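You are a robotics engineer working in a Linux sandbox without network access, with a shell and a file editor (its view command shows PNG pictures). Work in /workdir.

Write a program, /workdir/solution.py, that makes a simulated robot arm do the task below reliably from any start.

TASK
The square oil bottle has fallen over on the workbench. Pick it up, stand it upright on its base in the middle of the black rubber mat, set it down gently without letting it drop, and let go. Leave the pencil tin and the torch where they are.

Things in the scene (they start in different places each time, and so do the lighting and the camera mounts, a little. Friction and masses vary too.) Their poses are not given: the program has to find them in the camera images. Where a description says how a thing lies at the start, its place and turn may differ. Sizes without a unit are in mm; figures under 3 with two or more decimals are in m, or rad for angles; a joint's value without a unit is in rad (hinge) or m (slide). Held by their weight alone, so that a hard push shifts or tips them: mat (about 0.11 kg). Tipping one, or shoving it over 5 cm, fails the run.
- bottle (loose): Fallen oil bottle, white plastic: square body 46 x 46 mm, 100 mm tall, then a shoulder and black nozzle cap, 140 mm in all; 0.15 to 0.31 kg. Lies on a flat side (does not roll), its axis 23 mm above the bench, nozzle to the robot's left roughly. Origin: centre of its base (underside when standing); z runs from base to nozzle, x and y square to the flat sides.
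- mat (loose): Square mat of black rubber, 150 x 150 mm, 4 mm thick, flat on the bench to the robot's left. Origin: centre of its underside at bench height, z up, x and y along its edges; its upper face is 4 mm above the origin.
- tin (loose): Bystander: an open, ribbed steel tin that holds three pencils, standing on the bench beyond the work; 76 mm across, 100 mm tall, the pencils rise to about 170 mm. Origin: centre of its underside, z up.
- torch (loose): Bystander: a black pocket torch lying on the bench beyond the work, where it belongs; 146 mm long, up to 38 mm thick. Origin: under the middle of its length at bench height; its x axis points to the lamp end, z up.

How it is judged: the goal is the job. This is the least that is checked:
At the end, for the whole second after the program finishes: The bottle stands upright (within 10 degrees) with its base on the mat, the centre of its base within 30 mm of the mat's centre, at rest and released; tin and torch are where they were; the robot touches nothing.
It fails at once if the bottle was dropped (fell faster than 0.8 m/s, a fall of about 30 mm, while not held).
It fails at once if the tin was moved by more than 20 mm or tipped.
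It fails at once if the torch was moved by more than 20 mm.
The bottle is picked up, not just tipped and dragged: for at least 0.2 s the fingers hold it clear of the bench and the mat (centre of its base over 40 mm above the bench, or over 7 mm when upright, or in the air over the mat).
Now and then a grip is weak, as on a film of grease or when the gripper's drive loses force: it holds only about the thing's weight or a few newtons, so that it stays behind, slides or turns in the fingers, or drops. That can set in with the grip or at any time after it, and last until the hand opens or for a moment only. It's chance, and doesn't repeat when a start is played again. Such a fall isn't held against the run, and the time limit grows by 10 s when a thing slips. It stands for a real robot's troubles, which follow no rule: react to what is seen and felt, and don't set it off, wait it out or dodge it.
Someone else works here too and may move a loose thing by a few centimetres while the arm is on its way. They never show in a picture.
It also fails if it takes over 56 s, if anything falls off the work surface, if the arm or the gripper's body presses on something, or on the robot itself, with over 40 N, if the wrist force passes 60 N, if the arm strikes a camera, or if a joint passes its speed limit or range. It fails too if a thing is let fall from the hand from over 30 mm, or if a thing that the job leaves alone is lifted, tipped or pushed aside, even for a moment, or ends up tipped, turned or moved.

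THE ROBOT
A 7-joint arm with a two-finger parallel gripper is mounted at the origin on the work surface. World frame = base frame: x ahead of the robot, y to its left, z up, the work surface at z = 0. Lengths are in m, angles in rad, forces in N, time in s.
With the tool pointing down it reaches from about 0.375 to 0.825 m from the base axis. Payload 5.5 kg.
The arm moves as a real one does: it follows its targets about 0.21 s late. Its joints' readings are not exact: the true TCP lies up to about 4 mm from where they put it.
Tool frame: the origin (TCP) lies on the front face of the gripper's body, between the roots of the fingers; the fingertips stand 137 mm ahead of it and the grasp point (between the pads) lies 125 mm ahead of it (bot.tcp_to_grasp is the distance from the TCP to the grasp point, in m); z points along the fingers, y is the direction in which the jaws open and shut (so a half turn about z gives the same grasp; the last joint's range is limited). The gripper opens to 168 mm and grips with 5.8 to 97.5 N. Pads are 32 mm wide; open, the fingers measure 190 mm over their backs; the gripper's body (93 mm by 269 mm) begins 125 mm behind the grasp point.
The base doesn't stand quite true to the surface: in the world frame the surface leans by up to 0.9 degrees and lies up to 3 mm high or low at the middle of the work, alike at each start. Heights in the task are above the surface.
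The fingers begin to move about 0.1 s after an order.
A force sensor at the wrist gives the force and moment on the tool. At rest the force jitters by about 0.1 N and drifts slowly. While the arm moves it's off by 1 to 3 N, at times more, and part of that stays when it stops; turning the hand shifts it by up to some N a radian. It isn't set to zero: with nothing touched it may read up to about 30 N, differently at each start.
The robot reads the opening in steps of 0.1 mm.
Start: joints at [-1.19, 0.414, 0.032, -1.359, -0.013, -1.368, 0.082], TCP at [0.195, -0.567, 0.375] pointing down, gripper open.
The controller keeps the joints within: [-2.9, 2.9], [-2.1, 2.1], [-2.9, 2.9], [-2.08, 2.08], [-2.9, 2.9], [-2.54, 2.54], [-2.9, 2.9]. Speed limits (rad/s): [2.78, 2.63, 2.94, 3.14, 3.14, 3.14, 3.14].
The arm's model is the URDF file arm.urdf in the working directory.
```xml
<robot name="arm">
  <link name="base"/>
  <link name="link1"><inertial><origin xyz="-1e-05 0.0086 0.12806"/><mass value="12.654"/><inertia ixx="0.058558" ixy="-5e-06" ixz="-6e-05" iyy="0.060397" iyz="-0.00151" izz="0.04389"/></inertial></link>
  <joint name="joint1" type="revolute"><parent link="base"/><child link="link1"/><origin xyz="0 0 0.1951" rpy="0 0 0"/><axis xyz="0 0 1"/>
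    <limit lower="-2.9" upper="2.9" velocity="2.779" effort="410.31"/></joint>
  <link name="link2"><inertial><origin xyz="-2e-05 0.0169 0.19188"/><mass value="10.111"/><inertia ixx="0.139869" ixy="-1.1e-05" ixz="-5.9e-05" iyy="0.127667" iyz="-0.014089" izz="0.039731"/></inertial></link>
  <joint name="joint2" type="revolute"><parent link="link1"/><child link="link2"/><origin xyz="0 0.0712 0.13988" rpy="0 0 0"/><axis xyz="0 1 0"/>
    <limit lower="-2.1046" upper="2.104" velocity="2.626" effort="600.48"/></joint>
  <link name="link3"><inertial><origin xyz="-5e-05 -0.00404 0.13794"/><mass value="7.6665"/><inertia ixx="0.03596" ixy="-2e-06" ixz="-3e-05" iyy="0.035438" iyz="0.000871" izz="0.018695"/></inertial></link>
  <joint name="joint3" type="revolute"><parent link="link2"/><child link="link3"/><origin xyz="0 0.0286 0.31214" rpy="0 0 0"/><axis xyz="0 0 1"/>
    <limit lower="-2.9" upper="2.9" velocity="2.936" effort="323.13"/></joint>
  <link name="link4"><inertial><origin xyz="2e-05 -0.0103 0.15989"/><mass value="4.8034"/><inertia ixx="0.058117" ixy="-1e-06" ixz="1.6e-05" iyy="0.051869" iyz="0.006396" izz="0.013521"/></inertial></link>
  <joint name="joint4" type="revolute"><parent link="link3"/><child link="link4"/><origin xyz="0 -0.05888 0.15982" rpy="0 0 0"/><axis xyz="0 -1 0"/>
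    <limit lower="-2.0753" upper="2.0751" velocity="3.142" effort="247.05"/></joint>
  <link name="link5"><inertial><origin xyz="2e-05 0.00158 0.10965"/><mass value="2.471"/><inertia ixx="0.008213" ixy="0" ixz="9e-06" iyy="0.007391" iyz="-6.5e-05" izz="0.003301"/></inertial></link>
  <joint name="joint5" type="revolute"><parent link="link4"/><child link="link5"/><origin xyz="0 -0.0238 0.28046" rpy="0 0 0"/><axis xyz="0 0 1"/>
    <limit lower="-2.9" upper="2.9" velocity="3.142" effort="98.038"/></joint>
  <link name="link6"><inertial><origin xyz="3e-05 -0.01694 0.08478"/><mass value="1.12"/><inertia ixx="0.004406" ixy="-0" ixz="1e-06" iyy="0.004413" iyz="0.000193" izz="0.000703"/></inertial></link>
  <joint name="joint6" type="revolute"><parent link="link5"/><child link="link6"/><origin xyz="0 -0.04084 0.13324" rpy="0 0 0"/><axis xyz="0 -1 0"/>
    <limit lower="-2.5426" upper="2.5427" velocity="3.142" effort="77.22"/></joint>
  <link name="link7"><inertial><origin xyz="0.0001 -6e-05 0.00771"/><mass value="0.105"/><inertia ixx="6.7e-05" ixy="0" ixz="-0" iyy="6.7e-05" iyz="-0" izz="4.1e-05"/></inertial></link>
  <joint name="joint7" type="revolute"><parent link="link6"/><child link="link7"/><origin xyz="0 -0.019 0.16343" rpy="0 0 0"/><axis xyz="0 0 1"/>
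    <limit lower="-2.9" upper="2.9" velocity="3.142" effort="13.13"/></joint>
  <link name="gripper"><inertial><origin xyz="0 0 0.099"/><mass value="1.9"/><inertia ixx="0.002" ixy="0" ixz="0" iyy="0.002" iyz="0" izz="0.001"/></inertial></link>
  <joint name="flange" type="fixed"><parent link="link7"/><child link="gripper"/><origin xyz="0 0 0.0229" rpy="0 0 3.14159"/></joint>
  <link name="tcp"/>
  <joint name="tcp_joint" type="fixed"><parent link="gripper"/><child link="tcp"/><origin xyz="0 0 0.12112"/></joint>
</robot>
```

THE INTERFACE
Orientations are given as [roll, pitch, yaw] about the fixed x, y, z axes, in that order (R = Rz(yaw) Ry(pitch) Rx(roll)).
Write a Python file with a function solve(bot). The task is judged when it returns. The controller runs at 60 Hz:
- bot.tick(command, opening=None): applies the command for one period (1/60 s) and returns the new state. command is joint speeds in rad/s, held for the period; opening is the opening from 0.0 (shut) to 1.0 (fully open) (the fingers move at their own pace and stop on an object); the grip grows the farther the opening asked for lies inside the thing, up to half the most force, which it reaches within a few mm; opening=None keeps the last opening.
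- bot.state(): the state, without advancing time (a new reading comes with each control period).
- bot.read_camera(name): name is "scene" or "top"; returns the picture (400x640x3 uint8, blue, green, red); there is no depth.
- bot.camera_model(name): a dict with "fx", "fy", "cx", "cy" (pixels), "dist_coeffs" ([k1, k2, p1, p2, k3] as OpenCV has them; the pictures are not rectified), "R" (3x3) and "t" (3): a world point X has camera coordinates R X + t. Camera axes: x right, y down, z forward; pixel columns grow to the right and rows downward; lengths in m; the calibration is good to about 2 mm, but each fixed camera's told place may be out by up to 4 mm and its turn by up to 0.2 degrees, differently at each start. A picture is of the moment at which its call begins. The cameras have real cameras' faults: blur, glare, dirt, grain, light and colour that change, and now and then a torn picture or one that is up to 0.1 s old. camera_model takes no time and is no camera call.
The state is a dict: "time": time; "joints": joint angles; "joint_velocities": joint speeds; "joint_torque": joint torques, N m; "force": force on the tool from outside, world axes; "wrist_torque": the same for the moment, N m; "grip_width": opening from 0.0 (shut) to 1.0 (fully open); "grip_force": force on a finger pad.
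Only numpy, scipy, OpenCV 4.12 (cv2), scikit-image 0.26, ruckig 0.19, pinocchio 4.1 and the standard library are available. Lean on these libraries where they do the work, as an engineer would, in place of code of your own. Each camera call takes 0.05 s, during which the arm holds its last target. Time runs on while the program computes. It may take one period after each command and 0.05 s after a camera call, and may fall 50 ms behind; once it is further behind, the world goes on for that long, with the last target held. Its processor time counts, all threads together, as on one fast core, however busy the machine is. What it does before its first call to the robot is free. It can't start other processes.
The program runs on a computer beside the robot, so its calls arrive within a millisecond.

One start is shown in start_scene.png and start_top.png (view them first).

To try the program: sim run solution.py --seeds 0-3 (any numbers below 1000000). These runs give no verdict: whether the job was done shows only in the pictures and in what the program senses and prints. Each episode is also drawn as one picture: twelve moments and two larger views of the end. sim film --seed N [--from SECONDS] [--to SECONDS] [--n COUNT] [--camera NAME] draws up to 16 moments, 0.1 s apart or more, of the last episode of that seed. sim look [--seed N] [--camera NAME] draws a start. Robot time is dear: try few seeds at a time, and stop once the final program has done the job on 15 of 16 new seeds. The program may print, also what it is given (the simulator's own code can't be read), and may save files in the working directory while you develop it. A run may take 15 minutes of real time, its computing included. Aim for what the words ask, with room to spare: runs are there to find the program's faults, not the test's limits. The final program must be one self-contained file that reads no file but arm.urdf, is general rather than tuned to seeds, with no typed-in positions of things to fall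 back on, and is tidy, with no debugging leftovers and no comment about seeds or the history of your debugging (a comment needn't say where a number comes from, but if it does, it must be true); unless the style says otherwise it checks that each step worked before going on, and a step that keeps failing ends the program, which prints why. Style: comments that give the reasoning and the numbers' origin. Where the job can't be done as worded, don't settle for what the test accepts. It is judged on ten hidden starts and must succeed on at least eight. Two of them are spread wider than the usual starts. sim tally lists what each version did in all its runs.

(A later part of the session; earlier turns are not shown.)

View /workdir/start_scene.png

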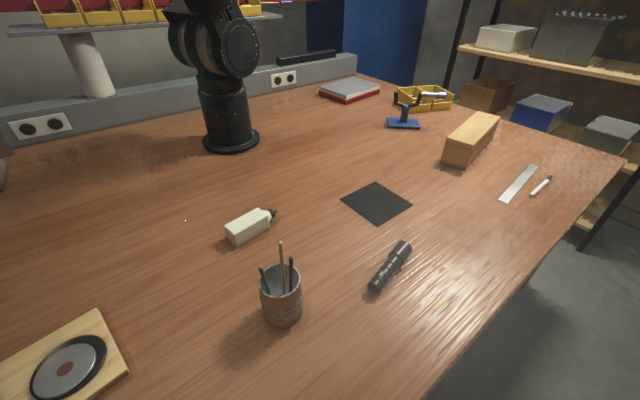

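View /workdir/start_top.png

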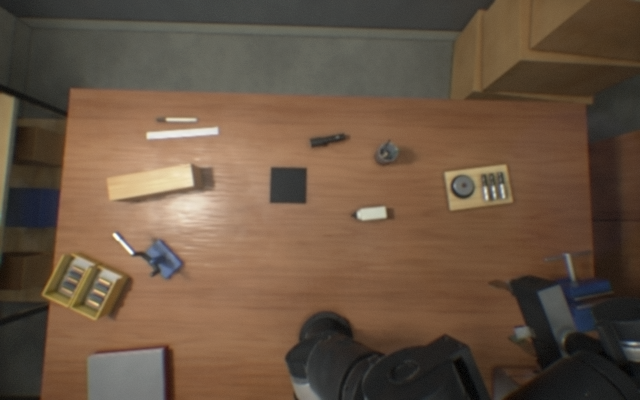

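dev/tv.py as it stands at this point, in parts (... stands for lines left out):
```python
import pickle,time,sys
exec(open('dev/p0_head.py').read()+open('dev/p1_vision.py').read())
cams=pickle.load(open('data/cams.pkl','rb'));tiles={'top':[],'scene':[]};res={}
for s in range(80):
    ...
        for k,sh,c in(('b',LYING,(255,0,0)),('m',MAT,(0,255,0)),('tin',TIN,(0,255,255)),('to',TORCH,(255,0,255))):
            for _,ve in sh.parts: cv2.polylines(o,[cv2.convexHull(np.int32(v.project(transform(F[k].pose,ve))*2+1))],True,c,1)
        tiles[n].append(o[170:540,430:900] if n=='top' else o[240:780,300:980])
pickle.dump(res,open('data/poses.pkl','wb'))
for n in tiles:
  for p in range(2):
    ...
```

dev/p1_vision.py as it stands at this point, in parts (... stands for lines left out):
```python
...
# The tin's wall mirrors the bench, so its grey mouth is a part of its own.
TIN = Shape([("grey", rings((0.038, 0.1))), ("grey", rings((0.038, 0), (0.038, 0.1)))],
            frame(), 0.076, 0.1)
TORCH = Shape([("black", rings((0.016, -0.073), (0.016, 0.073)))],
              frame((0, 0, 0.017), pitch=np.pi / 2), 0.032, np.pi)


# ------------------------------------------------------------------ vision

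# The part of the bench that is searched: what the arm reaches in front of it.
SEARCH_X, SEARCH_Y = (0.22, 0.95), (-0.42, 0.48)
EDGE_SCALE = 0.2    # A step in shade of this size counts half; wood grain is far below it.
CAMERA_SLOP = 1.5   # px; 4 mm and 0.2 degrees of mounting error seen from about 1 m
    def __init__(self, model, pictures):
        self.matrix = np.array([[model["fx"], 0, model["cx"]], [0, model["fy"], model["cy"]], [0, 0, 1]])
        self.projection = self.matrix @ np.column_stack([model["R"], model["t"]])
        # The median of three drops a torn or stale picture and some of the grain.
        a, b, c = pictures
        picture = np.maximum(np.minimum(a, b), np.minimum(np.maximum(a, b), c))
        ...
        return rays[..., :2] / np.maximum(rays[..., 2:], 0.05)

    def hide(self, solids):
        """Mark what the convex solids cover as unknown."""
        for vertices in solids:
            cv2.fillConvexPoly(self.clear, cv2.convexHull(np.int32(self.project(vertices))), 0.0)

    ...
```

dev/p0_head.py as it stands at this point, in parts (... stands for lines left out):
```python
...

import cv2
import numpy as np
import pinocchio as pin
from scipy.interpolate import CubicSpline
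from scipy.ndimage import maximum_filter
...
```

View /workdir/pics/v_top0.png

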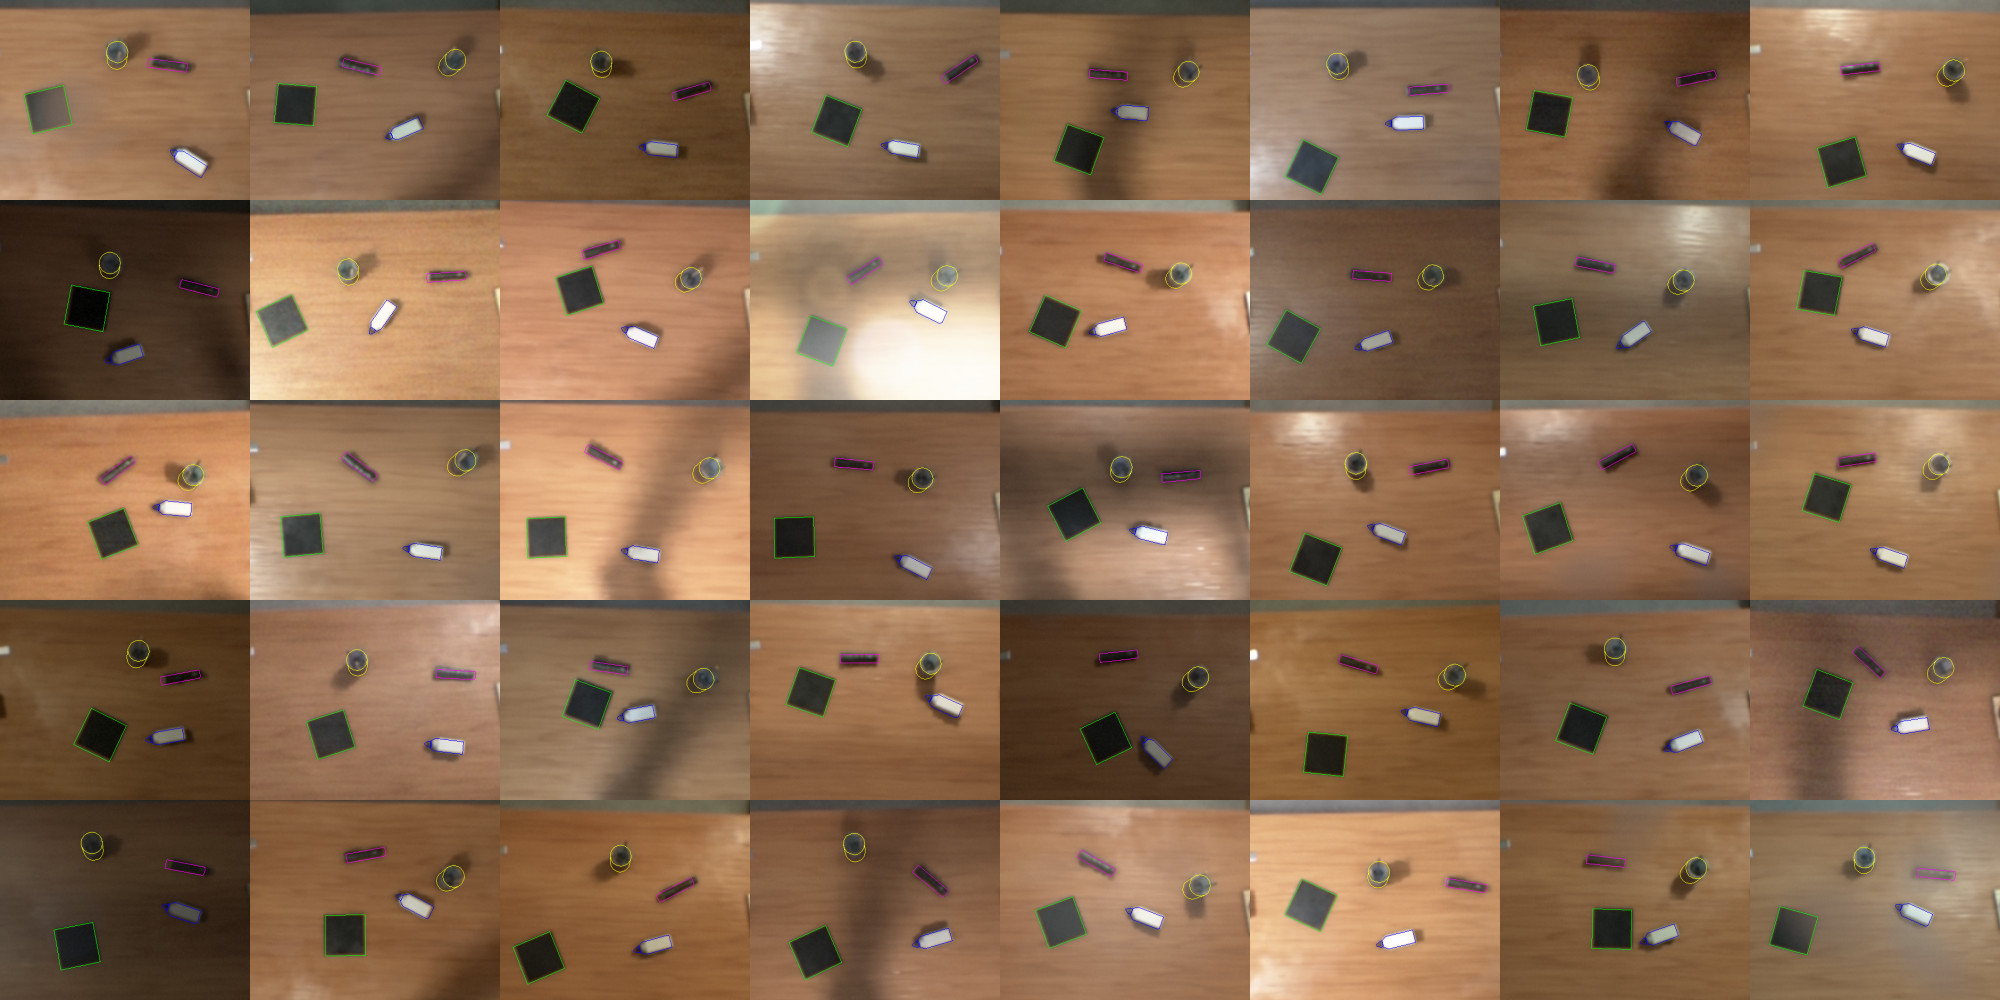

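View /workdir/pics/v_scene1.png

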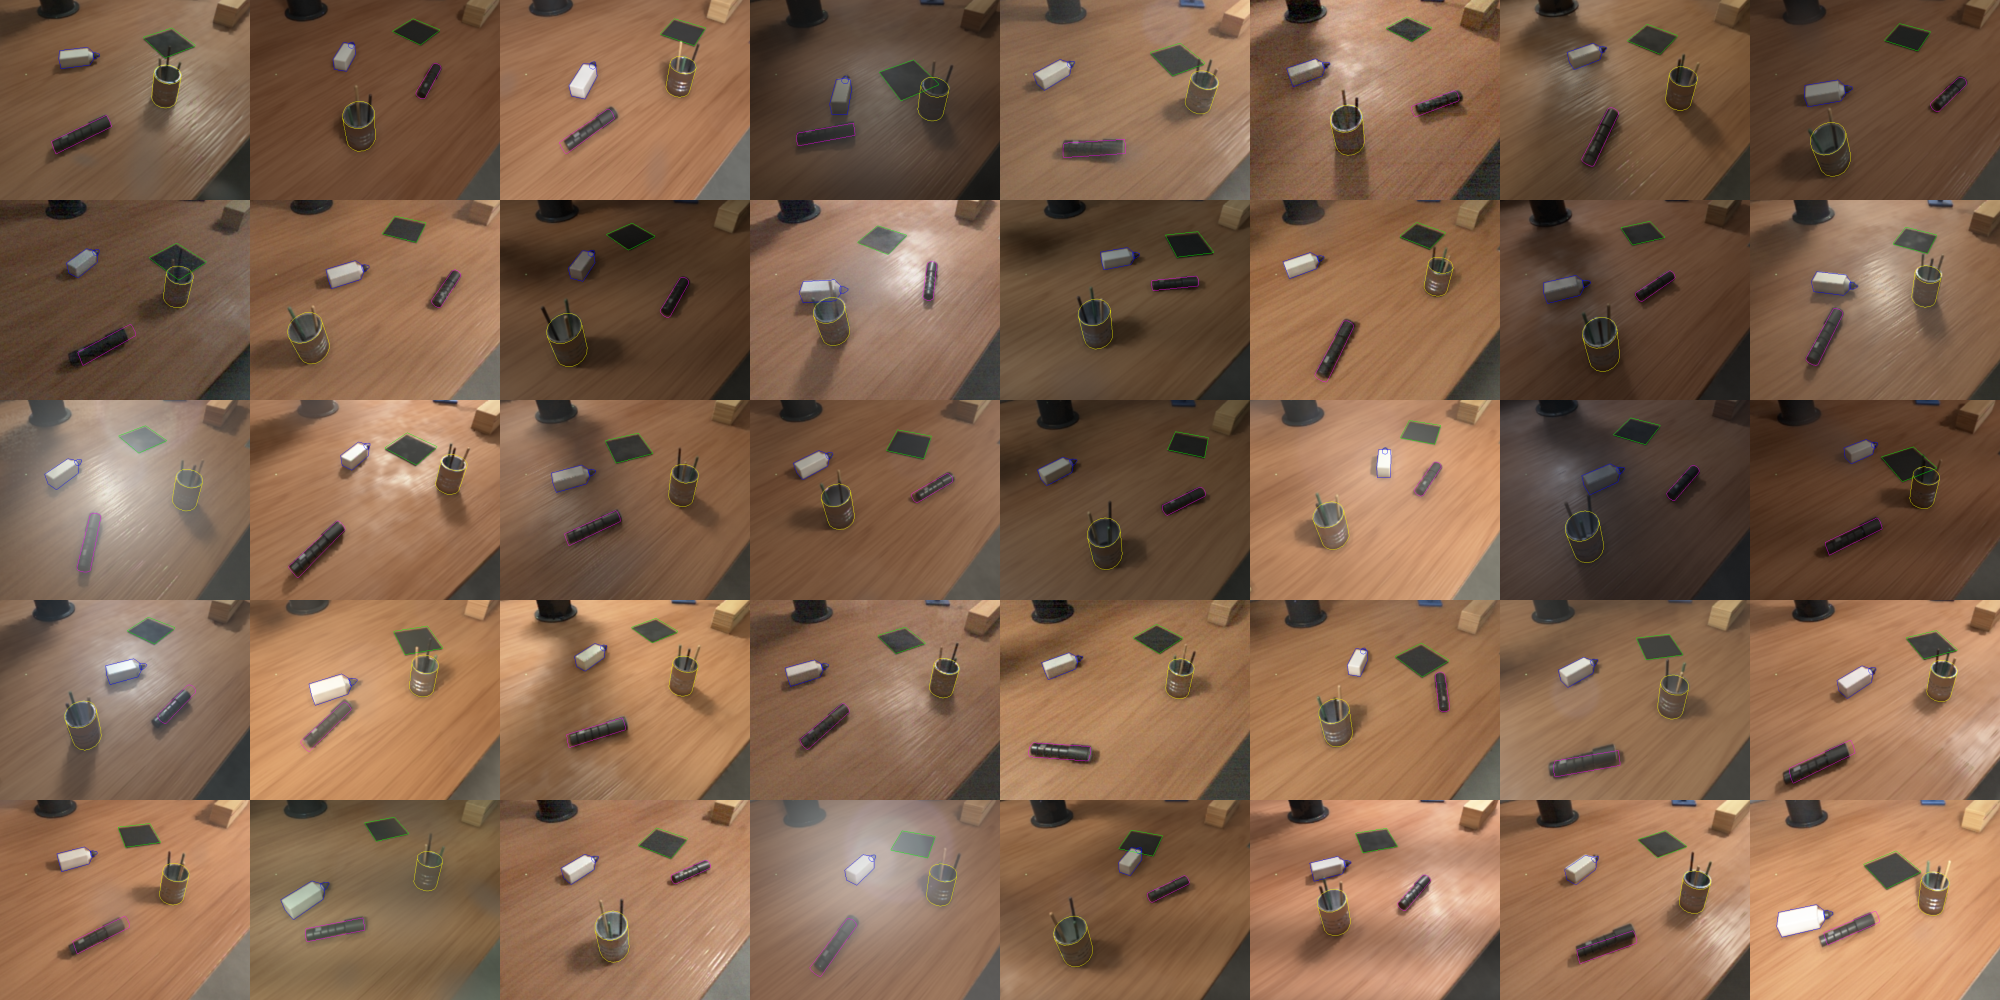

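```bash
cd /workdir; python - <<'E'
s=open('dev/p1_vision.py').read()
s=s.replace('''TORCH = Shape([("black", rings((0.016, -0.073), (0.016, 0.073)))],
              frame((0, 0, 0.017), pitch=np.pi / 2), 0.032, np.pi)''','''# A thin barrel and a thick lamp end, their proportions judged from pictures.
TORCH = Shape([("black", rings((0.014, -0.073), (0.019, 0.040), (0.019, 0.073)))],
              frame((0, 0, 0.018), pitch=np.pi / 2), 0.032, 2 * np.pi)''')
s=s.replace("(-0.42, 0.48)","(-0.48, 0.50)")
s=s.replace('''        # The median of three''','''        self.position = -np.transpose(model["R"]) @ model["t"]
        # The median of three''')
s=s.replace('''        """Mark what the convex solids cover as unknown."""
''','''        """Mark what the convex solids cover as unknown, and the rest as clear."""
        self.clear[:] = 1
''')
open('dev/p1_vision.py','w').write(s)
E
cat > dev/p2_arm.py <<'E'
# --------------------------------------------------------------------- arm

PERIOD = 1 / 60
LAG = 0.21
FULL_OPENING = 0.168
BALL = rings((0, -1), (0.75, -0.7), (1.05, 0), (0.75, 0.7), (0, 1))[::2]
# Joint ranges with a margin. Joint 6 stays bent enough to keep off the wrist's
# singularity, and not so far that the wide hand could fold on to the forearm.
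Q_LOW = np.array([-2.8, -2.0, -2.8, -2.04, -2.8, -2.15, -2.8])
Q_HIGH = np.array([2.8, 2.0, 2.8, -0.25, 2.8, -0.25, 2.8])


def hand_boxes(opening):
    """(low, high) corners of two fingers, body and wrist, about the grasp point.

    The body's length and the wrist's girth are generous guesses from pictures.
    """
    inner, outer = opening / 2, opening / 2 + 0.013
    return [((-0.016, inner, -0.125), (0.016, outer, 0.012)),
            ((-0.016, -outer, -0.125), (0.016, -inner, 0.012)),
            ((-0.047, -0.135, -0.215), (0.047, 0.135, -0.125)),
            ((-0.06, -0.06, -0.5), (0.06, 0.06, -0.215))]


class Kinematics:
    """Poses here are those of the grasp point, with the tool's axes."""

    def __init__(self, tcp_to_grasp):
        self.model = pin.buildModelFromUrdf("arm.urdf")
        tcp = self.model.frames[self.model.getFrameId("tcp")]
        placement = tcp.placement * pin.SE3(np.eye(3), np.array([0, 0, tcp_to_grasp]))
        self.grasp = self.model.addFrame(pin.Frame("grasp", tcp.parentJoint, placement, pin.OP_FRAME))
        self.data = self.model.createData()

    def pose(self, q):
        pin.forwardKinematics(self.model, self.data, q)
        return pin.updateFramePlacement(self.model, self.data, self.grasp).homogeneous

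    def solve(self, pose, q):
        """Joints for a pose, by damped least squares from q; None if it is out of reach."""
        # Joint 3 swings the elbow sideways: it is used only when the others run out.
        freedom = np.array([1, 1, 0.05, 1, 1, 1, 1])
        for _ in range(30):
            now = self.pose(q)
            error = np.append(pose[:3, 3] - now[:3, 3], pin.log3(pose[:3, :3] @ now[:3, :3].T))
            if np.abs(error).max() < 1e-4:
                return q if abs(q[6]) <= Q_HIGH[6] else None
            jacobian = pin.computeFrameJacobian(self.model, self.data, q, self.grasp, pin.LOCAL_WORLD_ALIGNED)
            weighted = jacobian * freedom
            step = weighted.T @ np.linalg.solve(weighted @ jacobian.T + 1e-4 * np.eye(6), error)
            q = q + step * min(1, 0.5 / np.abs(step).max())
            q[:6] = q[:6].clip(Q_LOW[:6], Q_HIGH[:6])
            q[6] = wrap(q[6])
        return None

    def reach(self, pose, q):
        """As solve, for a far pose: the turn about the tool's axis is left to joint 7 beforehand."""
        turn = self.pose(q)[:3, :3].T @ pose[:3, :3]
        spin = np.arctan2(turn[1, 0] - turn[0, 1], turn[0, 0] + turn[1, 1])
        return self.solve(pose, np.append(q[:6], wrap(q[6] + spin)))

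    def line(self, q, pose):
        """Joints along a straight move from q to a pose; None if it cannot be made."""
        start = self.pose(q)
        shift, turn = pose[:3, 3] - start[:3, 3], pin.log3(start[:3, :3].T @ pose[:3, :3])
        path = [q]
        for share in np.linspace(0, 1, 7)[1:]:
            between = frame(start[:3, 3] + share * shift)
            between[:3, :3] = start[:3, :3] @ pin.exp3(share * turn)
            q = self.solve(between, q)
            if q is None or np.abs(q - path[-1]).max() > 0.4:
                return None
            path.append(q)
        return np.array(path)

    def solids(self, q, opening):
        """Convex solids that cover the robot, for masking it in pictures."""
        hand = self.pose(q)
        joints = [np.zeros(3)] + [self.data.oMi[i].translation for i in (1, 2, 4, 6)]
        links = [np.vstack([a + radius * BALL, b + radius * BALL])
                 for a, b, radius in zip(joints, joints[1:], (0.11, 0.14, 0.12, 0.10))]
        return links + [transform(hand, box(np.subtract(low, 0.004), np.add(high, 0.004)))
                        for low, high in hand_boxes(opening)]


class Arm:
    """Runs joint paths and the gripper."""

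    def __init__(self, bot):
        self.bot = bot
        self.kinematics = Kinematics(bot.tcp_to_grasp)
        self.state = bot.state()
        self.q = np.array(self.state["joints"])  # the target, which the joints follow LAG late

    @property
    def pose(self):
        return self.kinematics.pose(self.q)

    @property
    def opening(self):
        return self.state["grip_width"] * FULL_OPENING

    def tick(self, target, opening=None):
        speeds = (target - self.q) / PERIOD
        speeds /= max(1, np.abs(speeds).max() / 2.0)  # The lowest joint limit is 2.63 rad/s.
        self.state = self.bot.tick(speeds, None if opening is None else opening / FULL_OPENING)
        self.q = self.q + speeds * PERIOD

    def rest(self, seconds):
        """Stand still and return the mean wrist force."""
        forces = []
        for _ in range(round(seconds / PERIOD)):
            self.tick(self.q)
            forces.append(self.state["force"])
        return np.mean(forces, axis=0)

    def run(self, path, speed, joint_speed=1.2, stop=lambda: False):
        """Follow a path to its end. Returns False if stop() cut it short."""
        places = np.array([self.kinematics.pose(q)[:3, 3] for q in path])
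        # The path is parametrised by the time it would take at full speed throughout.
        times = np.maximum(np.linalg.norm(np.diff(places, axis=0), axis=1) / speed,
                           np.abs(np.diff(path, axis=0)).max(axis=1) / joint_speed)
        times = np.append(0, np.cumsum(times + 1e-4))
        curve = CubicSpline(times, path)
        ramp = 0.1 + speed  # s to full speed; keeps the acceleration below 1 m/s^2
        limits = ruckig.InputParameter(1)
        limits.target_position = [times[-1]]
        limits.max_velocity, limits.max_acceleration, limits.max_jerk = [1], [1 / ramp], [3 / ramp ** 2]
        profile = ruckig.Trajectory(1)
        ruckig.Ruckig(1).calculate(limits, profile)
        for t in np.arange(PERIOD, profile.duration + LAG + 0.15, PERIOD):
            self.tick(curve(profile.at_time(min(t, profile.duration))[0][0]))
            if stop():
                return False
        return True

    def halt(self):
        """Take back the target's lead, so that the arm stays where it was stopped."""
        here = np.array(self.state["joints"])
        for _ in range(6):
            self.tick(here)
        self.rest(LAG + 0.1)

    def grip(self, opening):
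        """Order an opening and wait for the fingers to come to rest."""
        widths = []
        while len(widths) < 18 or (abs(widths[-1] - widths[-7]) > 0.0003 and len(widths) < 180):
            self.tick(self.q, opening)
            widths.append(self.opening)


E
cat > dev/p3_plan.py <<'E'
# ---------------------------------------------------------------- planning

# About 6 mm of camera error and 4 mm of arm error, and as much again to spare.
CLEARANCE = 0.02
GRIP_ALONG = 0.06   # from the base: just above the body's middle, so a loose bottle hangs base down
# Leaning 45 degrees, a fingertip's corner is 20 mm below the grasp point. This
# height leaves it 12 mm over the bench, whose lean and the arm's error take up to 10.
GRIP_HEIGHT = 0.032
BACK_OFF = 0.11     # along the fingers, to where they are clear of the bottle
LIFT = 0.08
HOVER = 0.03        # of the bottle over the mat; a drop from here is harmless
RELEASE_OPENING = 0.09
# The pencils lean out over the rim, which way is not known.
TIN_SPACE = rings((0.038, 0.01), (0.038, 0.04), (0.038, 0.07), (0.04, 0.1), (0.05, 0.135),
                  (0.058, 0.17), (0.03, 0.172))
TORCH_SPACE = rings(*((0.02, z) for z in np.linspace(-0.08, 0.08, 7)))
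BOTTLE_SPACE = rings(*((0.028, z) for z in (0, 0.033, 0.066, 0.1)), (0.01, 0.14))
COLUMN_SPACE = rings(*((0.14, z) for z in np.arange(0, 0.45, 0.06)))
BOTTLE_HULL = np.vstack([vertices for _, vertices in BOTTLE_PARTS])


def raised(pose, height):
    return frame((0, 0, height)) @ pose


def backed_off(pose):
    return pose @ frame((0, 0, -BACK_OFF))


def hand_pose(position, heading, lean):
    """The hand with level jaws, leaning from the vertical towards a heading."""
    return frame(position, np.pi, lean, heading)


def difference(a, b):
    """Distance and angle between two poses."""
    return np.linalg.norm(a[:3, 3] - b[:3, 3]), np.linalg.norm(pin.log3(a[:3, :3].T @ b[:3, :3]))


def gap(poses, boxes, points):
    """The least distance from any point to boxes carried at any of the poses."""
    poses = np.asarray(poses)
    local = (points - poses[:, None, :3, 3]) @ poses[:, :3, :3]
    return min(np.sqrt((np.square(local - local.clip(low, high))).sum(axis=-1).min()) for low, high in boxes)


def lowest(poses, points):
    poses = np.asarray(poses)
    return (poses[:, 2, :3] @ points.T + poses[:, 2, 3:]).min()


@dataclass
class Move:
    goal: np.ndarray    # the hand's pose at the grasp or the set-down
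    ready: np.ndarray   # the pose from which it goes there in a straight line
    path: np.ndarray    # joints from where the arm is to `ready`
    opening: float


class Planner:
    """Chooses grasps, set-downs and paths that the arm reaches and that keep off the bystanders."""

    def __init__(self, kinematics, mat, tin, torch, cameras):
        self.kinematics, self.mat, self.cameras = kinematics, mat, cameras
        self.obstacles = np.vstack([transform(tin, TIN_SPACE), transform(torch, TORCH_SPACE), COLUMN_SPACE])

    def room(self, poses, opening, held=None):
        """The least distance of hand and bottle from the obstacles, and of the hand's body from the bench."""
        boxes = hand_boxes(opening)
        room = min(gap(poses, boxes, self.obstacles), lowest(poses, np.vstack([box(*b) for b in boxes[2:]])) - 0.01)
        if held is not None:
            bounds = BOTTLE_HULL.min(axis=0), BOTTLE_HULL.max(axis=0)
            room = min(room, gap(np.asarray(poses) @ held, [bounds], self.obstacles))
        return room

    def blindness(self, pose):
        """How many cameras the hand's body keeps from seeing the grasp point."""
        rays = [np.linspace(pose[:3, 3], camera, 40)[:25] for camera in self.cameras]
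        return sum(1 - min(1, gap([pose], hand_boxes(0)[2:], ray) / 0.05) for ray in rays)

    def travel(self, q, pose, opening, held=None, bottle=None):
        """A free path to a pose: straight in the joints, or else arched upwards. None if there is none."""
        kinematics = self.kinematics
        end = kinematics.reach(pose, q)
        if end is None:
            return None
        start = kinematics.pose(q)
        hanging = np.vstack([box(*b) for b in hand_boxes(opening)]
                            + ([] if held is None else [transform(held, BOTTLE_HULL)]))

        def margins(poses):
            return np.array([self.room(poses, opening, held), lowest(poses, hanging),
                             1 if bottle is None else gap(poses, hand_boxes(opening), transform(bottle, BOTTLE_SPACE))])

        # An arm that starts in a tight spot may leave it, but get no closer on the way.
        wanted = np.minimum(CLEARANCE, margins([start]) - 0.002)
        s = np.linspace(0, 1, 30)[:, None]
        for arch in (0, 0.1, 0.2, 0.3):
            a, b = kinematics.solve(raised(start, arch), q), kinematics.solve(raised(pose, arch), end)
            if a is None or b is None:
                continue
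            path = (1 - s) ** 3 * q + 3 * s * (1 - s) ** 2 * a + 3 * s ** 2 * (1 - s) * b + s ** 3 * end
            if np.all(margins([kinematics.pose(joints) for joints in path]) >= wanted):
                return path
        return None

    def grasps(self, bottle):
        """(pose, opening) of the grasps that have room, the best first."""
        axis = bottle[:3, 2]
        point = transform(bottle, (0, 0, GRIP_ALONG))
        if axis[2] > 0.9:
            headings = np.arctan2(bottle[1, 0], bottle[0, 0]) + np.arange(4) * np.pi / 2
            leans = (45, 30, 15)
        else:
            headings, leans = [np.arctan2(axis[1], axis[0])], (45, 35, 55, 25, 62, 15, 0, -20, -40)
            point[2] += GRIP_HEIGHT - HALF_WIDTH
        options = []
        for heading, lean, opening in product(headings, np.radians(leans), (0.12, 0.08)):
            pose = hand_pose(point, heading, lean)
            room = self.room([pose, backed_off(pose), raised(pose, LIFT)], opening)
            if room >= CLEARANCE:
                cost = abs(lean - np.pi / 4) - 5 * opening - 20 * min(room, 0.045) + 0.2 * self.blindness(pose)
                options.append((cost, pose, opening))
        return [option[1:] for option in sorted(options, key=lambda option: option[0])]

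    def set_downs(self, held, upright):
        """Hand poses that have room and rest the held bottle on the mat's middle, the best first."""
        lean = np.arctan2(-held[0, 2], -held[2, 2])  # at which the bottle's axis points up
        leans = [lean] if upright else [wrap(lean + np.pi / 2), wrap(lean - np.pi / 2)]
        centre = (0, 0, 0 if upright else GRIP_ALONG)
        options = []
        for lean, heading in product(leans, np.radians(np.arange(0, 360, 15))):
            pose = hand_pose((0, 0, 0), heading, lean)
            pose[:2, 3] = self.mat[:2, 3] - transform(pose @ held, centre)[:2]
            pose[2, 3] = MAT_TOP - lowest([pose @ held], BOTTLE_HULL)
            room = min(self.room([pose, backed_off(pose)], RELEASE_OPENING),
                       self.room([pose, raised(pose, HOVER)], 2 * HALF_WIDTH, held))
            if room >= CLEARANCE and lowest([pose], box(*hand_boxes(0)[0])) > MAT_TOP:
                # A hand that leans across the arm's reach keeps elbow and wrist in mid-range.
                lengthwise = abs(pose[:2, 2] @ pose[:2, 3]) / np.linalg.norm(pose[:2, 3])
                options.append((self.blindness(pose) + lengthwise - 20 * min(room, 0.06), pose))
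        return [pose for _, pose in sorted(options, key=lambda option: option[0])]

    def workable(self, q, poses):
        """The joints after straight moves from q through the poses; None if one cannot be made."""
        for pose in poses:
            path = None if q is None else self.kinematics.line(q, pose)
            q = None if path is None else path[-1]
        return q

    def place(self, q, held, upright):
        """The move that stands the held bottle on the mat, or lays it there so that it can be stood up next."""
        now = self.kinematics.pose(q)
        poses = self.set_downs(held, upright)
        # Having arrived over the mat, the hand keeps its heading if that is still good.
        poses.sort(key=lambda pose: difference(pose, now)[1] > 0.13)
        for pose in poses:
            ready = raised(pose, HOVER)
            if self.workable(self.kinematics.reach(ready, q), [pose, backed_off(pose)]) is None:
                continue
            path = self.travel(q, ready, 2 * HALF_WIDTH, held=held)
            if path is not None and (upright or self.easy(pose @ held, path[-1])):
                return Move(pose, ready, path, RELEASE_OPENING)
        return None

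    def easy(self, bottle, q):
        """Whether a bottle lying so could be taken with the hand well over towards its nozzle."""
        return any(pose[:3, 2] @ bottle[:3, 2] < -0.5
                   and any(self.workable(self.kinematics.reach(backed_off(pose @ flip), q), [pose @ flip]) is not None
                           for flip in (frame(), frame(yaw=np.pi)))
                   for pose, _ in self.grasps(bottle)[:2])

    def pick(self, q, bottle):
        """The move to a grasp that lets the bottle be stood up, or failing that, be laid down more handily."""
        now = self.kinematics.pose(q)
        grasps = [(pose @ flip, opening) for pose, opening in self.grasps(bottle)
                  for flip in sorted((frame(), frame(yaw=np.pi)), key=lambda flip: difference(pose @ flip, now)[1])]
        feasible = []
        for upright in (True, False):
            for pose, opening in grasps:
                ready = backed_off(pose)
                lifted = self.workable(self.kinematics.reach(ready, q), [pose, raised(pose, LIFT)])
                if lifted is None or self.place(lifted, np.linalg.inv(pose) @ bottle, upright) is None:
                    continue
                path = self.travel(q, ready, opening, bottle=bottle)
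                if path is not None:
                    return Move(pose, ready, path, opening)
        return None


E
sed -i 's/^import pinocchio as pin/import pinocchio as pin\nimport ruckig/' dev/p0_head.py; sed -i '/feasible = \[\]/d' dev/p3_plan.py
cat > dev/tp.py <<'E'
import pickle,time,sys
exec(''.join(open(f'dev/{p}.py').read() for p in('p0_head','p1_vision','p2_arm','p3_plan')))
np.set_printoptions(precision=2,suppress=True,linewidth=200)
res=pickle.load(open('data/poses.pkl','rb'));K=Kinematics(.1254)
q0=np.array([-1.19,0.414,0.032,-1.359,-0.013,-1.368,0.082]);C=[np.array([1.03,-.37,.53]),np.array([.49,.04,1.2])]
rng=np.random.default_rng(0)
def al(p): return '(%4.0f,%3.0f)'%(np.degrees(np.arctan2(-p[1,2],-p[0,2])),np.degrees(np.arccos(-p[2,2].clip(-1,1))))
for s,r in res.items():
    P=Planner(K,r['m'],r['tin'],r['to'],C);b=r['b']
    if len(sys.argv)>1:
        u=rng.random();c=u*r['m'][:3,3]+(1-u)*b[:3,3]+rng.normal(0,.03,3);c[2]=0
        b=frame(c,yaw=rng.uniform(-3.14,3.14))@(LYING if s%4 else STANDING).rest
    t=time.process_time();m=P.pick(q0,b);t=time.process_time()-t
    if m is None: print(s,'NO PICK',b[:3,3],b[:3,2],'%.2fs'%t);continue
    q=P.workable(m.path[-1],[m.goal,raised(m.goal,LIFT)]);h=np.linalg.inv(m.goal)@b
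    p=P.place(q,h,True);k='up'
    if p is None: p=P.place(q,h,False);k='LAY'
    print(s,'%.2fs'%t,al(m.goal),m.opening,'room %.3f'%P.room([m.goal],m.opening),'bl %.1f'%P.blindness(m.goal),q,k,al(p.goal),'room %.3f bl %.1f'%(P.room([p.goal],.09),P.blindness(p.goal)),p.path[-1],'zmax %.2f'%max(K.pose(x)[2,3] for x in p.path))
E
export OMP_NUM_THREADS=1; python dev/tv.py | awk '{printf "%s ",$16}'; echo; python dev/tp.py
```

```text
0.36 0.35 0.54 0.43 0.46 0.40 0.45 0.50 0.45 0.46 0.48 0.46 0.51 0.42 0.51 0.56 0.50 0.37 0.50 0.47 0.47 0.42 0.49 0.53 0.51 0.36 0.50 0.53 0.50 0.40 0.46 0.48 0.41 0.50 0.48 0.45 0.49 0.34 0.48 0.31 0.48 0.54 0.37 0.40 0.36 0.36 0.41 0.50 0.36 0.50 0.53 0.51 0.48 0.44 0.48 0.46 0.31 0.44 0.43 0.45 0.50 0.46 0.48 0.57 0.27 0.35 0.42 0.46 0.50 0.58 0.35 0.34 0.39 0.48 0.49 0.38 0.48 0.50 0.51 0.43 
0 0.02s (  57, 45) 0.12 room 0.077 bl 1.4 [ 0.03  0.64  0.06 -1.8  -0.65 -1.32  2.6 ] up ( 120, 45) room 0.109 bl 0.0 [ 0.87  0.88  0.08 -1.38 -0.79 -1.36 -0.8 ] zmax 0.11
1 0.03s ( 112, 15) 0.12 room 0.131 bl 1.0 [-0.    0.33  0.07 -1.94 -0.37 -0.83  1.5 ] up ( 120, 75) room 0.041 bl 0.0 [ 0.99  1.31  0.08 -1.01 -1.09 -1.77 -0.69] zmax 0.16
2 0.02s (  85, 45) 0.12 room 0.077 bl 0.3 [ 0.28  0.54  0.1  -2.   -0.81 -1.18  2.58] up ( 105, 45) room 0.108 bl 0.0 [ 0.71  0.9   0.12 -1.32 -0.75 -1.46 -0.73] zmax 0.11
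3 0.02s (  81, 45) 0.12 room 0.077 bl 0.2 [ 0.37  0.56  0.11 -1.94 -0.7  -1.27  2.64] up ( 105, 45) room 0.109 bl 0.0 [ 0.75  0.77  0.13 -1.58 -0.73 -1.39 -0.61] zmax 0.11
4 0.02s (  86, 45) 0.12 room 0.046 bl 0.0 [ 0.4   0.81  0.11 -1.44 -0.72 -1.44  2.45] up ( 120, 45) room 0.109 bl 0.0 [ 0.94  0.62  0.11 -1.91 -0.78 -1.22 -0.54] zmax 0.11
5 0.02s (  90, 45) 0.12 room 0.031 bl 0.2 [ 0.28  0.62  0.1  -1.85 -0.86 -1.19  2.48] up ( 120, 45) room 0.109 bl 0.0 [ 1.1   0.62  0.12 -1.9  -0.67 -1.29 -0.46] zmax 0.11
6 0.02s (  62, 45) 0.12 room 0.053 bl 0.8 [ 0.06  0.8   0.06 -1.48 -0.67 -1.43  2.48] up ( 120, 45) room 0.109 bl 0.0 [ 0.88  0.87  0.08 -1.4  -0.78 -1.36 -0.78] zmax 0.33
7 0.02s (  70, 45) 0.12 room 0.077 bl 0.3 [ 0.23  0.62  0.08 -1.82 -0.66 -1.32  2.62] up ( 105, 45) room 0.109 bl 0.0 [ 0.91  0.61  0.1  -1.91 -0.63 -1.29 -0.44] zmax 0.11
8 NO PICK [ 0.46 -0.08  0.02] [-0.32  0.95  0.  ] 0.64s
9 0.04s ( 142, 15) 0.12 room 0.021 bl 1.0 [ 0.08  0.34  0.09 -1.92 -0.33 -0.73  1.05] up ( 120, 75) room 0.041 bl 0.0 [ 1.08  1.35  0.09 -0.92 -1.04 -1.86 -0.69] zmax 0.30
10 0.02s (  68, 45) 0.12 room 0.077 bl 0.1 [ 0.32  0.72  0.09 -1.63 -0.59 -1.45  2.63] up ( 105, 45) room 0.070 bl 0.0 [ 0.66  0.93  0.1  -1.27 -0.77 -1.44 -0.79] zmax 0.11
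11 NO PICK [ 0.58 -0.25  0.02] [0.44 0.9  0.  ] 0.20s
12 0.02s ( 105, 45) 0.12 room 0.077 bl 0.0 [ 0.53  0.6   0.2  -1.87 -0.86 -1.26  2.55] up ( 120, 45) room 0.109 bl 0.0 [ 0.81  0.77  0.21 -1.59 -0.85 -1.36 -0.66] zmax 0.11
13 0.16s (-162,  0) 0.12 room 0.147 bl 1.0 [ 0.02  0.3   0.07 -1.89 -0.03 -0.95  1.36] LAY (  15,  0) room 0.151 bl 1.0 [ 0.56  0.54  0.09 -1.64 -0.06 -0.96  1.97] zmax 0.11
14 0.12s (-144,  0) 0.12 room 0.147 bl 1.0 [-0.06  0.32  0.07 -1.86 -0.03 -0.96  0.95] LAY (  30,  0) room 0.151 bl 1.0 [ 0.45  0.55  0.08 -1.63 -0.05 -0.96  1.59] zmax 0.11
15 0.02s (  73, 45) 0.12 room 0.077 bl 0.0 [ 0.47  0.76  0.11 -1.53 -0.55 -1.53  2.66] up ( 105, 45) room 0.099 bl 0.0 [ 0.72  1.03  0.12 -1.06 -0.75 -1.57 -0.82] zmax 0.11
16 0.02s (  84, 45) 0.08 room 0.033 bl 0.3 [ 0.18  0.77  0.07 -1.55 -0.82 -1.29  2.35] up (  90, 45) room 0.109 bl 0.0 [ 0.6   0.77  0.09 -1.59 -0.65 -1.4  -0.57] zmax 0.11
17 0.02s (  82, 55) 0.12 room 0.055 bl 0.0 [ 0.3   0.65  0.1  -2.01 -0.89 -1.29 -0.41] up ( 120, 35) room 0.129 bl 0.0 [ 0.9   0.66  0.13 -1.64 -0.65 -1.25  2.4 ] zmax 0.11
18 0.02s (  82, 45) 0.12 room 0.077 bl 0.1 [ 0.44  0.54  0.13 -1.97 -0.67 -1.29 -0.45] up ( 120, 45) room 0.109 bl 0.0 [ 1.01  0.78  0.15 -1.56 -0.73 -1.41  2.55] zmax 0.11
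19 0.02s (  63, 45) 0.12 room 0.077 bl 0.6 [ 0.21  0.59  0.08 -1.88 -0.61 -1.32  2.67] up ( 120, 45) room 0.109 bl 0.0 [ 0.99  0.79  0.1  -1.55 -0.73 -1.37 -0.65] zmax 0.11
20 0.02s (  76, 15) 0.12 room 0.050 bl 1.5 [ 0.02  0.4   0.07 -1.83 -0.32 -1.02  2.07] up ( 105, 75) room 0.041 bl 0.0 [ 0.88  1.23  0.08 -1.19 -0.94 -1.81 -0.53] zmax 0.16
21 0.02s (  68, 25) 0.12 room 0.036 bl 1.2 [ 0.17  0.56  0.08 -1.65 -0.42 -1.23  2.39] up ( 120, 65) room 0.064 bl 0.0 [ 1.14  0.89  0.08 -1.79 -0.83 -1.49 -0.33] zmax 0.16
22 0.02s (  71, 45) 0.12 room 0.066 bl 0.6 [ 0.1   0.59  0.06 -1.91 -0.77 -1.21  2.56] up ( 120, 45) room 0.109 bl 0.0 [ 0.96  0.83  0.1  -1.48 -0.75 -1.38 -0.7 ] zmax 0.11
23 0.02s (  72, 45) 0.12 room 0.077 bl 0.1 [ 0.4   0.6   0.11 -1.86 -0.58 -1.36 -0.43] up ( 105, 45) room 0.082 bl 0.0 [ 0.69  0.92  0.12 -1.28 -0.76 -1.47  2.39] zmax 0.11
24 0.03s ( 101, 15) 0.12 room 0.117 bl 1.0 [-0.05  0.34  0.06 -1.92 -0.37 -0.87  1.63] up ( 105, 75) room 0.041 bl 0.0 [ 0.89  1.09  0.07 -1.56 -0.9  -1.67 -0.35] zmax 0.14
25 0.04s (  82, 15) 0.12 room 0.131 bl 1.7 [-0.3   0.33  0.05 -1.93 -0.36 -0.88  1.68] up ( 105, 75) room 0.041 bl 0.0 [ 0.97  1.14  0.07 -1.41 -0.84 -1.75 -0.39] zmax 0.15
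26 0.02s ( 102, 45) 0.12 room 0.076 bl 0.1 [ 0.38  0.63  0.13 -1.83 -0.91 -1.19  2.45] up ( 105, 45) room 0.086 bl 0.0 [ 0.64  0.86  0.15 -1.41 -0.79 -1.42 -0.72] zmax 0.11
27 0.42s (-114, 40) 0.12 room 0.068 bl 0.0 [-0.79  0.84  0.06 -1.16  0.62 -1.44  1.06] LAY ( 105, 40) room 0.092 bl 0.0 [ 0.78  1.05 -0.01 -1.04 -0.59 -1.47 -0.87] zmax 0.13
28 0.02s (  46, 45) 0.12 room 0.077 bl 1.0 [ 0.17  0.81  0.07 -1.43 -0.43 -1.61  2.73] up ( 105, 45) room 0.109 bl 0.0 [ 0.73  0.66  0.07 -1.82 -0.75 -1.24 -0.58] zmax 0.11
29 0.02s (  76, 45) 0.12 room 0.061 bl 0.3 [ 0.19  0.78  0.07 -1.53 -0.74 -1.37  2.43] up ( 120, 45) room 0.109 bl 0.0 [ 1.01  0.62  0.09 -1.89 -0.74 -1.23 -0.53] zmax 0.11
30 0.16s (-161,  0) 0.12 room 0.106 bl 1.5 [-0.38  0.41  0.05 -1.73 -0.02 -1.    0.91] LAY (  15,  0) room 0.125 bl 1.0 [ 0.31  0.52  0.06 -1.67 -0.04 -0.95  1.69] zmax 0.11
31 0.02s (  99, 45) 0.12 room 0.077 bl 0.3 [ 0.22  0.56  0.1  -1.99 -1.01 -1.05  2.45] up ( 105, 45) room 0.109 bl 0.0 [ 0.63  0.96  0.13 -1.2  -0.79 -1.47 -0.82] zmax 0.12
32 0.02s (  71, 45) 0.12 room 0.052 bl 0.4 [ 0.09  0.79  0.06 -1.5  -0.74 -1.37  2.41] up ( 105, 45) room 0.109 bl 0.0 [ 0.9   0.7   0.08 -1.72 -0.63 -1.36 -0.51] zmax 0.11
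33 0.02s (  64, 45) 0.12 room 0.043 bl 0.1 [ 0.18  0.94  0.07 -1.18 -0.63 -1.59  2.44] up ( 105, 45) room 0.109 bl 0.0 [ 0.79  0.68  0.07 -1.79 -0.7  -1.28 -0.55] zmax 0.11
34 0.15s (-164,  0) 0.12 room 0.098 bl 1.2 [-0.2   0.31  0.06 -1.87 -0.02 -0.96  1.16] LAY (  15,  0) room 0.151 bl 1.0 [ 0.67  0.44  0.08 -1.81 -0.04 -0.89  2.08] zmax 0.11
35 0.03s ( 106, 15) 0.12 room 0.085 bl 1.0 [-0.19  0.32  0.06 -1.96 -0.36 -0.8   1.41] up ( 120, 75) room 0.041 bl 0.0 [ 1.16  1.07  0.08 -1.6  -0.88 -1.66 -0.32] zmax 0.14
36 0.02s (  69, 45) 0.12 room 0.066 bl 0.1 [ 0.26  0.84  0.08 -1.38 -0.63 -1.51  2.5 ] up ( 120, 45) room 0.109 bl 0.0 [ 0.88  0.73  0.08 -1.68 -0.8  -1.26 -0.68] zmax 0.11
37 0.16s (-168,  0) 0.12 room 0.055 bl 1.1 [-0.1   0.34  0.06 -1.83 -0.03 -0.97  1.33] LAY (  15,  0) room 0.151 bl 1.0 [ 0.39  0.72  0.08 -1.32 -0.06 -1.11  1.79] zmax 0.11
38 0.12s (-160,  0) 0.12 room 0.096 bl 1.1 [-0.21  0.34  0.06 -1.83 -0.02 -0.97  1.08] LAY (  15,  0) room 0.151 bl 1.0 [ 0.15  0.42  0.06 -1.85 -0.03 -0.88  1.54] zmax 0.11
39 0.02s (  66, 35) 0.12 room 0.035 bl 0.9 [ 0.09  0.77  0.07 -1.39 -0.56 -1.39  2.37] up ( 120, 55) room 0.087 bl 0.0 [ 1.04  0.95  0.08 -1.41 -0.82 -1.51 -0.61] zmax 0.18
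40 0.02s (  62, 45) 0.12 room 0.058 bl 0.4 [ 0.23  0.69  0.08 -1.69 -0.57 -1.43  2.65] up ( 105, 45) room 0.109 bl 0.0 [ 0.81  0.89  0.09 -1.35 -0.69 -1.48 -0.68] zmax 0.11
41 0.15s (-144,  0) 0.12 room 0.147 bl 1.0 [-0.1   0.27  0.06 -1.94 -0.02 -0.94  0.92] LAY (  30,  0) room 0.151 bl 1.0 [ 0.53  0.52  0.09 -1.68 -0.05 -0.94  1.68] zmax 0.11
42 0.03s ( 124, 15) 0.12 room 0.077 bl 1.0 [-0.1   0.37  0.06 -1.88 -0.34 -0.77  1.16] up ( 120, 75) room 0.041 bl 0.0 [ 1.06  1.31  0.06 -1.02 -1.03 -1.8  -0.66] zmax 0.15
43 0.03s ( 138, 15) 0.12 room 0.083 bl 1.0 [-0.14  0.39  0.06 -1.83 -0.27 -0.73  0.84] up ( 105, 75) room 0.041 bl 0.0 [ 0.69  1.2   0.03 -1.28 -1.08 -1.64 -0.57] zmax 0.14
44 0.15s (-168,  0) 0.12 room 0.147 bl 1.7 [-0.43  0.34  0.05 -1.83 -0.02 -0.97  0.99] LAY (  15,  0) room 0.064 bl 1.0 [ 0.32  0.64  0.07 -1.46 -0.05 -1.04  1.71] zmax 0.11
45 0.02s (  80, 55) 0.12 room 0.055 bl 0.0 [ 0.25  0.66  0.09 -1.99 -0.9  -1.28 -0.42] up ( 120, 35) room 0.129 bl 0.0 [ 0.97  0.64  0.12 -1.68 -0.61 -1.25  2.46] zmax 0.11
46 0.02s (  83, 45) 0.12 room 0.077 bl 0.2 [ 0.36  0.56  0.11 -1.94 -0.73 -1.26  2.62] up ( 105, 45) room 0.109 bl 0.0 [ 0.81  0.77  0.13 -1.59 -0.69 -1.41 -0.57] zmax 0.11
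47 0.02s (  62, 55) 0.12 room 0.044 bl 0.0 [ 0.16  0.98  0.07 -1.28 -0.72 -1.64  2.53] up ( 120, 35) room 0.129 bl 0.0 [ 0.89  0.61  0.08 -1.75 -0.65 -1.16 -0.75] zmax 0.11
48 0.15s (-162,  0) 0.12 room 0.147 bl 1.2 [-0.25  0.3   0.05 -1.89 -0.02 -0.95  1.06] LAY (  15,  0) room 0.063 bl 1.0 [ 0.25  0.68  0.08 -1.39 -0.05 -1.07  1.64] zmax 0.11
49 0.02s (  76, 45) 0.12 room 0.077 bl 0.2 [ 0.24  0.75  0.08 -1.57 -0.71 -1.38  2.49] up ( 120, 45) room 0.109 bl 0.0 [ 0.99  0.66  0.09 -1.82 -0.74 -1.26 -0.56] zmax 0.11
50 0.27s ( -56, 20) 0.12 room 0.119 bl 1.4 [-0.35  0.54  0.05 -1.55  0.19 -1.33  0.59] LAY ( -60, 20) room 0.127 bl 1.2 [ 0.1   0.4   0.06 -1.9   0.36 -1.    0.98] zmax 0.11
51 0.06s (-131, 40) 0.08 room 0.043 bl 0.0 [-0.81  0.58  0.06 -1.65  0.77 -1.1   1.1 ] LAY ( 105, 40) room 0.092 bl 0.0 [ 0.78  0.66  0.08 -1.82 -0.66 -1.2  -0.55] zmax 0.13
52 0.02s (  67, 45) 0.12 room 0.055 bl 0.0 [ 0.37  0.83  0.09 -1.4  -0.56 -1.57  2.61] up ( 120, 45) room 0.109 bl 0.0 [ 0.85  0.86  0.09 -1.41 -0.81 -1.35 -0.79] zmax 0.11
53 0.13s ( -99, 20) 0.12 room 0.123 bl 1.1 [-0.69  0.37  0.04 -1.81  0.32 -1.14  0.92] LAY ( 120, 20) room 0.127 bl 0.5 [ 0.75  0.67  0.09 -1.54 -0.44 -1.09 -1.03] zmax 0.11
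54 0.02s (  66, 45) 0.12 room 0.049 bl 0.5 [ 0.11  0.78  0.06 -1.51 -0.68 -1.41  2.47] up ( 120, 45) room 0.109 bl 0.0 [ 1.03  0.66  0.08 -1.83 -0.72 -1.26 -0.54] zmax 0.11
55 0.02s (  43, 35) 0.08 room 0.043 bl 1.5 [ 0.01  0.82  0.06 -1.27 -0.42 -1.56  2.57] up ( 120, 55) room 0.087 bl 0.0 [ 1.06  0.85  0.06 -1.62 -0.81 -1.43 -0.53] zmax 0.17
56 0.15s (-170,  0) 0.12 room 0.134 bl 1.5 [-0.32  0.32  0.05 -1.87 -0.02 -0.96  1.14] LAY (  15,  0) room 0.151 bl 1.0 [ 0.41  0.43  0.07 -1.84 -0.04 -0.88  1.8 ] zmax 0.11
57 0.15s (-159,  0) 0.12 room 0.138 bl 1.0 [-0.08  0.32  0.06 -1.86 -0.02 -0.96  1.21] LAY (  15,  0) room 0.031 bl 1.0 [ 0.3   0.52  0.08 -1.68 -0.05 -0.94  1.71] zmax 0.11
58 0.02s (  70, 45) 0.12 room 0.075 bl 0.3 [ 0.16  0.69  0.07 -1.7  -0.71 -1.33  2.52] up ( 105, 45) room 0.109 bl 0.0 [ 0.75  0.62  0.08 -1.91 -0.74 -1.22 -0.53] zmax 0.11
59 0.15s ( 180,  0) 0.12 room 0.048 bl 1.8 [-0.31  0.27  0.05 -1.93 -0.02 -0.94  1.32] LAY (  -0,  0) room 0.151 bl 1.0 [ 0.34  0.57  0.07 -1.59 -0.05 -0.98  2.  ] zmax 0.11
60 0.14s ( -87, 20) 0.12 room 0.123 bl 1.3 [-0.65  0.42  0.04 -1.75  0.27 -1.21  0.78] LAY ( 105, 20) room 0.127 bl 0.4 [ 0.71  0.83  0.08 -1.23 -0.38 -1.28 -0.92] zmax 0.11
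61 0.03s ( 133, 15) 0.12 room 0.078 bl 1.0 [ 0.21  0.38  0.1  -1.87 -0.37 -0.82  1.36] up ( 120, 75) room 0.041 bl 0.0 [ 1.1   1.22  0.09 -1.23 -0.98 -1.78 -0.53] zmax 0.14
62 0.02s (  82, 45) 0.12 room 0.065 bl 0.2 [ 0.25  0.78  0.08 -1.53 -0.76 -1.35  2.41] up ( 105, 45) room 0.109 bl 0.0 [ 0.88  0.68  0.09 -1.78 -0.64 -1.34 -0.49] zmax 0.11
63 0.02s (  86, 45) 0.12 room 0.077 bl 0.0 [ 0.55  0.65  0.15 -1.76 -0.63 -1.41  2.67] up ( 105, 45) room 0.100 bl 0.0 [ 0.63  0.84  0.16 -1.44 -0.8  -1.41 -0.71] zmax 0.11
64 0.04s (  67, 45) 0.12 room 0.057 bl 0.0 [ 0.32  0.97  0.09 -1.11 -0.6  -1.67 -0.65] up ( 120, 45) room 0.109 bl 0.0 [ 0.99  0.69  0.08 -1.77 -0.74 -1.27  2.56] zmax 0.11
65 NO PICK [ 0.58 -0.26  0.02] [0.28 0.96 0.  ] 0.00s
66 0.15s (-166,  0) 0.12 room 0.139 bl 1.0 [-0.09  0.27  0.06 -1.93 -0.02 -0.94  1.31] LAY (  15,  0) room 0.151 bl 1.0 [ 0.58  0.43  0.08 -1.83 -0.05 -0.89  1.99] zmax 0.11
67 0.02s (  79, 45) 0.12 room 0.077 bl 0.4 [ 0.14  0.54  0.08 -2.01 -0.84 -1.15  2.56] up ( 120, 45) room 0.109 bl 0.0 [ 0.95  0.65  0.1  -1.85 -0.77 -1.24 -0.56] zmax 0.11
68 0.02s (  80, 55) 0.12 room 0.055 bl 0.0 [ 0.33  0.64  0.1  -2.03 -0.85 -1.3  -0.38] up ( 120, 35) room 0.129 bl 0.0 [ 0.81  0.62  0.13 -1.73 -0.69 -1.17  2.38] zmax 0.11
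69 0.15s (-143,  0) 0.12 room 0.147 bl 1.0 [-0.01  0.33  0.07 -1.85 -0.03 -0.97  1.  ] LAY (  30,  0) room 0.077 bl 1.0 [ 0.31  0.67  0.09 -1.41 -0.06 -1.06  1.45] zmax 0.11
70 0.02s (  93, 55) 0.12 room 0.055 bl 0.0 [ 0.36  0.65  0.13 -2.01 -0.99 -1.26 -0.43] up ( 105, 35) room 0.129 bl 0.0 [ 0.69  0.72  0.16 -1.52 -0.63 -1.33  2.42] zmax 0.11
71 0.02s (  95, 15) 0.12 room 0.050 bl 1.0 [ 0.02  0.47  0.07 -1.71 -0.35 -0.99  1.77] up ( 120, 75) room 0.041 bl 0.0 [ 1.03  1.18  0.06 -1.34 -1.02 -1.69 -0.51] zmax 0.15
72 0.02s (  75, 45) 0.12 room 0.077 bl 0.3 [ 0.28  0.6   0.09 -1.87 -0.68 -1.29  2.62] up ( 105, 45) room 0.109 bl 0.0 [ 0.87  0.69  0.11 -1.74 -0.65 -1.36 -0.5 ] zmax 0.11
73 0.02s (  96, 45) 0.08 room 0.050 bl 0.5 [ 0.04  0.57  0.06 -1.97 -1.09 -0.97  2.38] up ( 120, 45) room 0.109 bl 0.0 [ 1.05  0.58  0.09 -1.98 -0.72 -1.22 -0.48] zmax 0.11
74 0.16s (-175,  0) 0.12 room 0.113 bl 1.6 [-0.25  0.33  0.05 -1.84 -0.02 -0.97  1.31] LAY (  -0,  0) room 0.128 bl 1.0 [ 0.37  0.55  0.07 -1.63 -0.05 -0.97  2.03] zmax 0.11
75 0.02s ( 104, 45) 0.12 room 0.077 bl 0.1 [ 0.39  0.54  0.16 -2.   -0.94 -1.14  2.52] up ( 105, 45) room 0.109 bl 0.0 [ 0.76  0.84  0.18 -1.44 -0.73 -1.48 -0.61] zmax 0.11
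76 0.02s ( 110, 45) 0.12 room 0.077 bl 0.0 [ 0.51  0.59  0.21 -1.9  -0.92 -1.21  2.51] up ( 105, 45) room 0.109 bl 0.0 [ 0.76  0.71  0.22 -1.7  -0.72 -1.41 -0.49] zmax 0.11
77 0.02s (  72, 45) 0.12 room 0.064 bl 0.3 [ 0.23  0.66  0.08 -1.75 -0.68 -1.34  2.57] up ( 105, 45) room 0.109 bl 0.0 [ 0.86  0.6   0.09 -1.92 -0.66 -1.27 -0.46] zmax 0.11
78 0.16s (-166,  0) 0.12 room 0.147 bl 1.2 [-0.2   0.29  0.06 -1.9  -0.02 -0.95  1.19] LAY (  15,  0) room 0.151 bl 1.0 [ 0.45  0.51  0.08 -1.69 -0.05 -0.94  1.85] zmax 0.11
79 0.02s (  65, 35) 0.12 room 0.020 bl 1.6 [-0.08  0.82  0.05 -1.29 -0.61 -1.35  2.21] up (  90, 55) room 0.076 bl 0.0 [ 0.62  0.98  0.06 -1.33 -0.74 -1.57 -0.6 ] zmax 0.25
```

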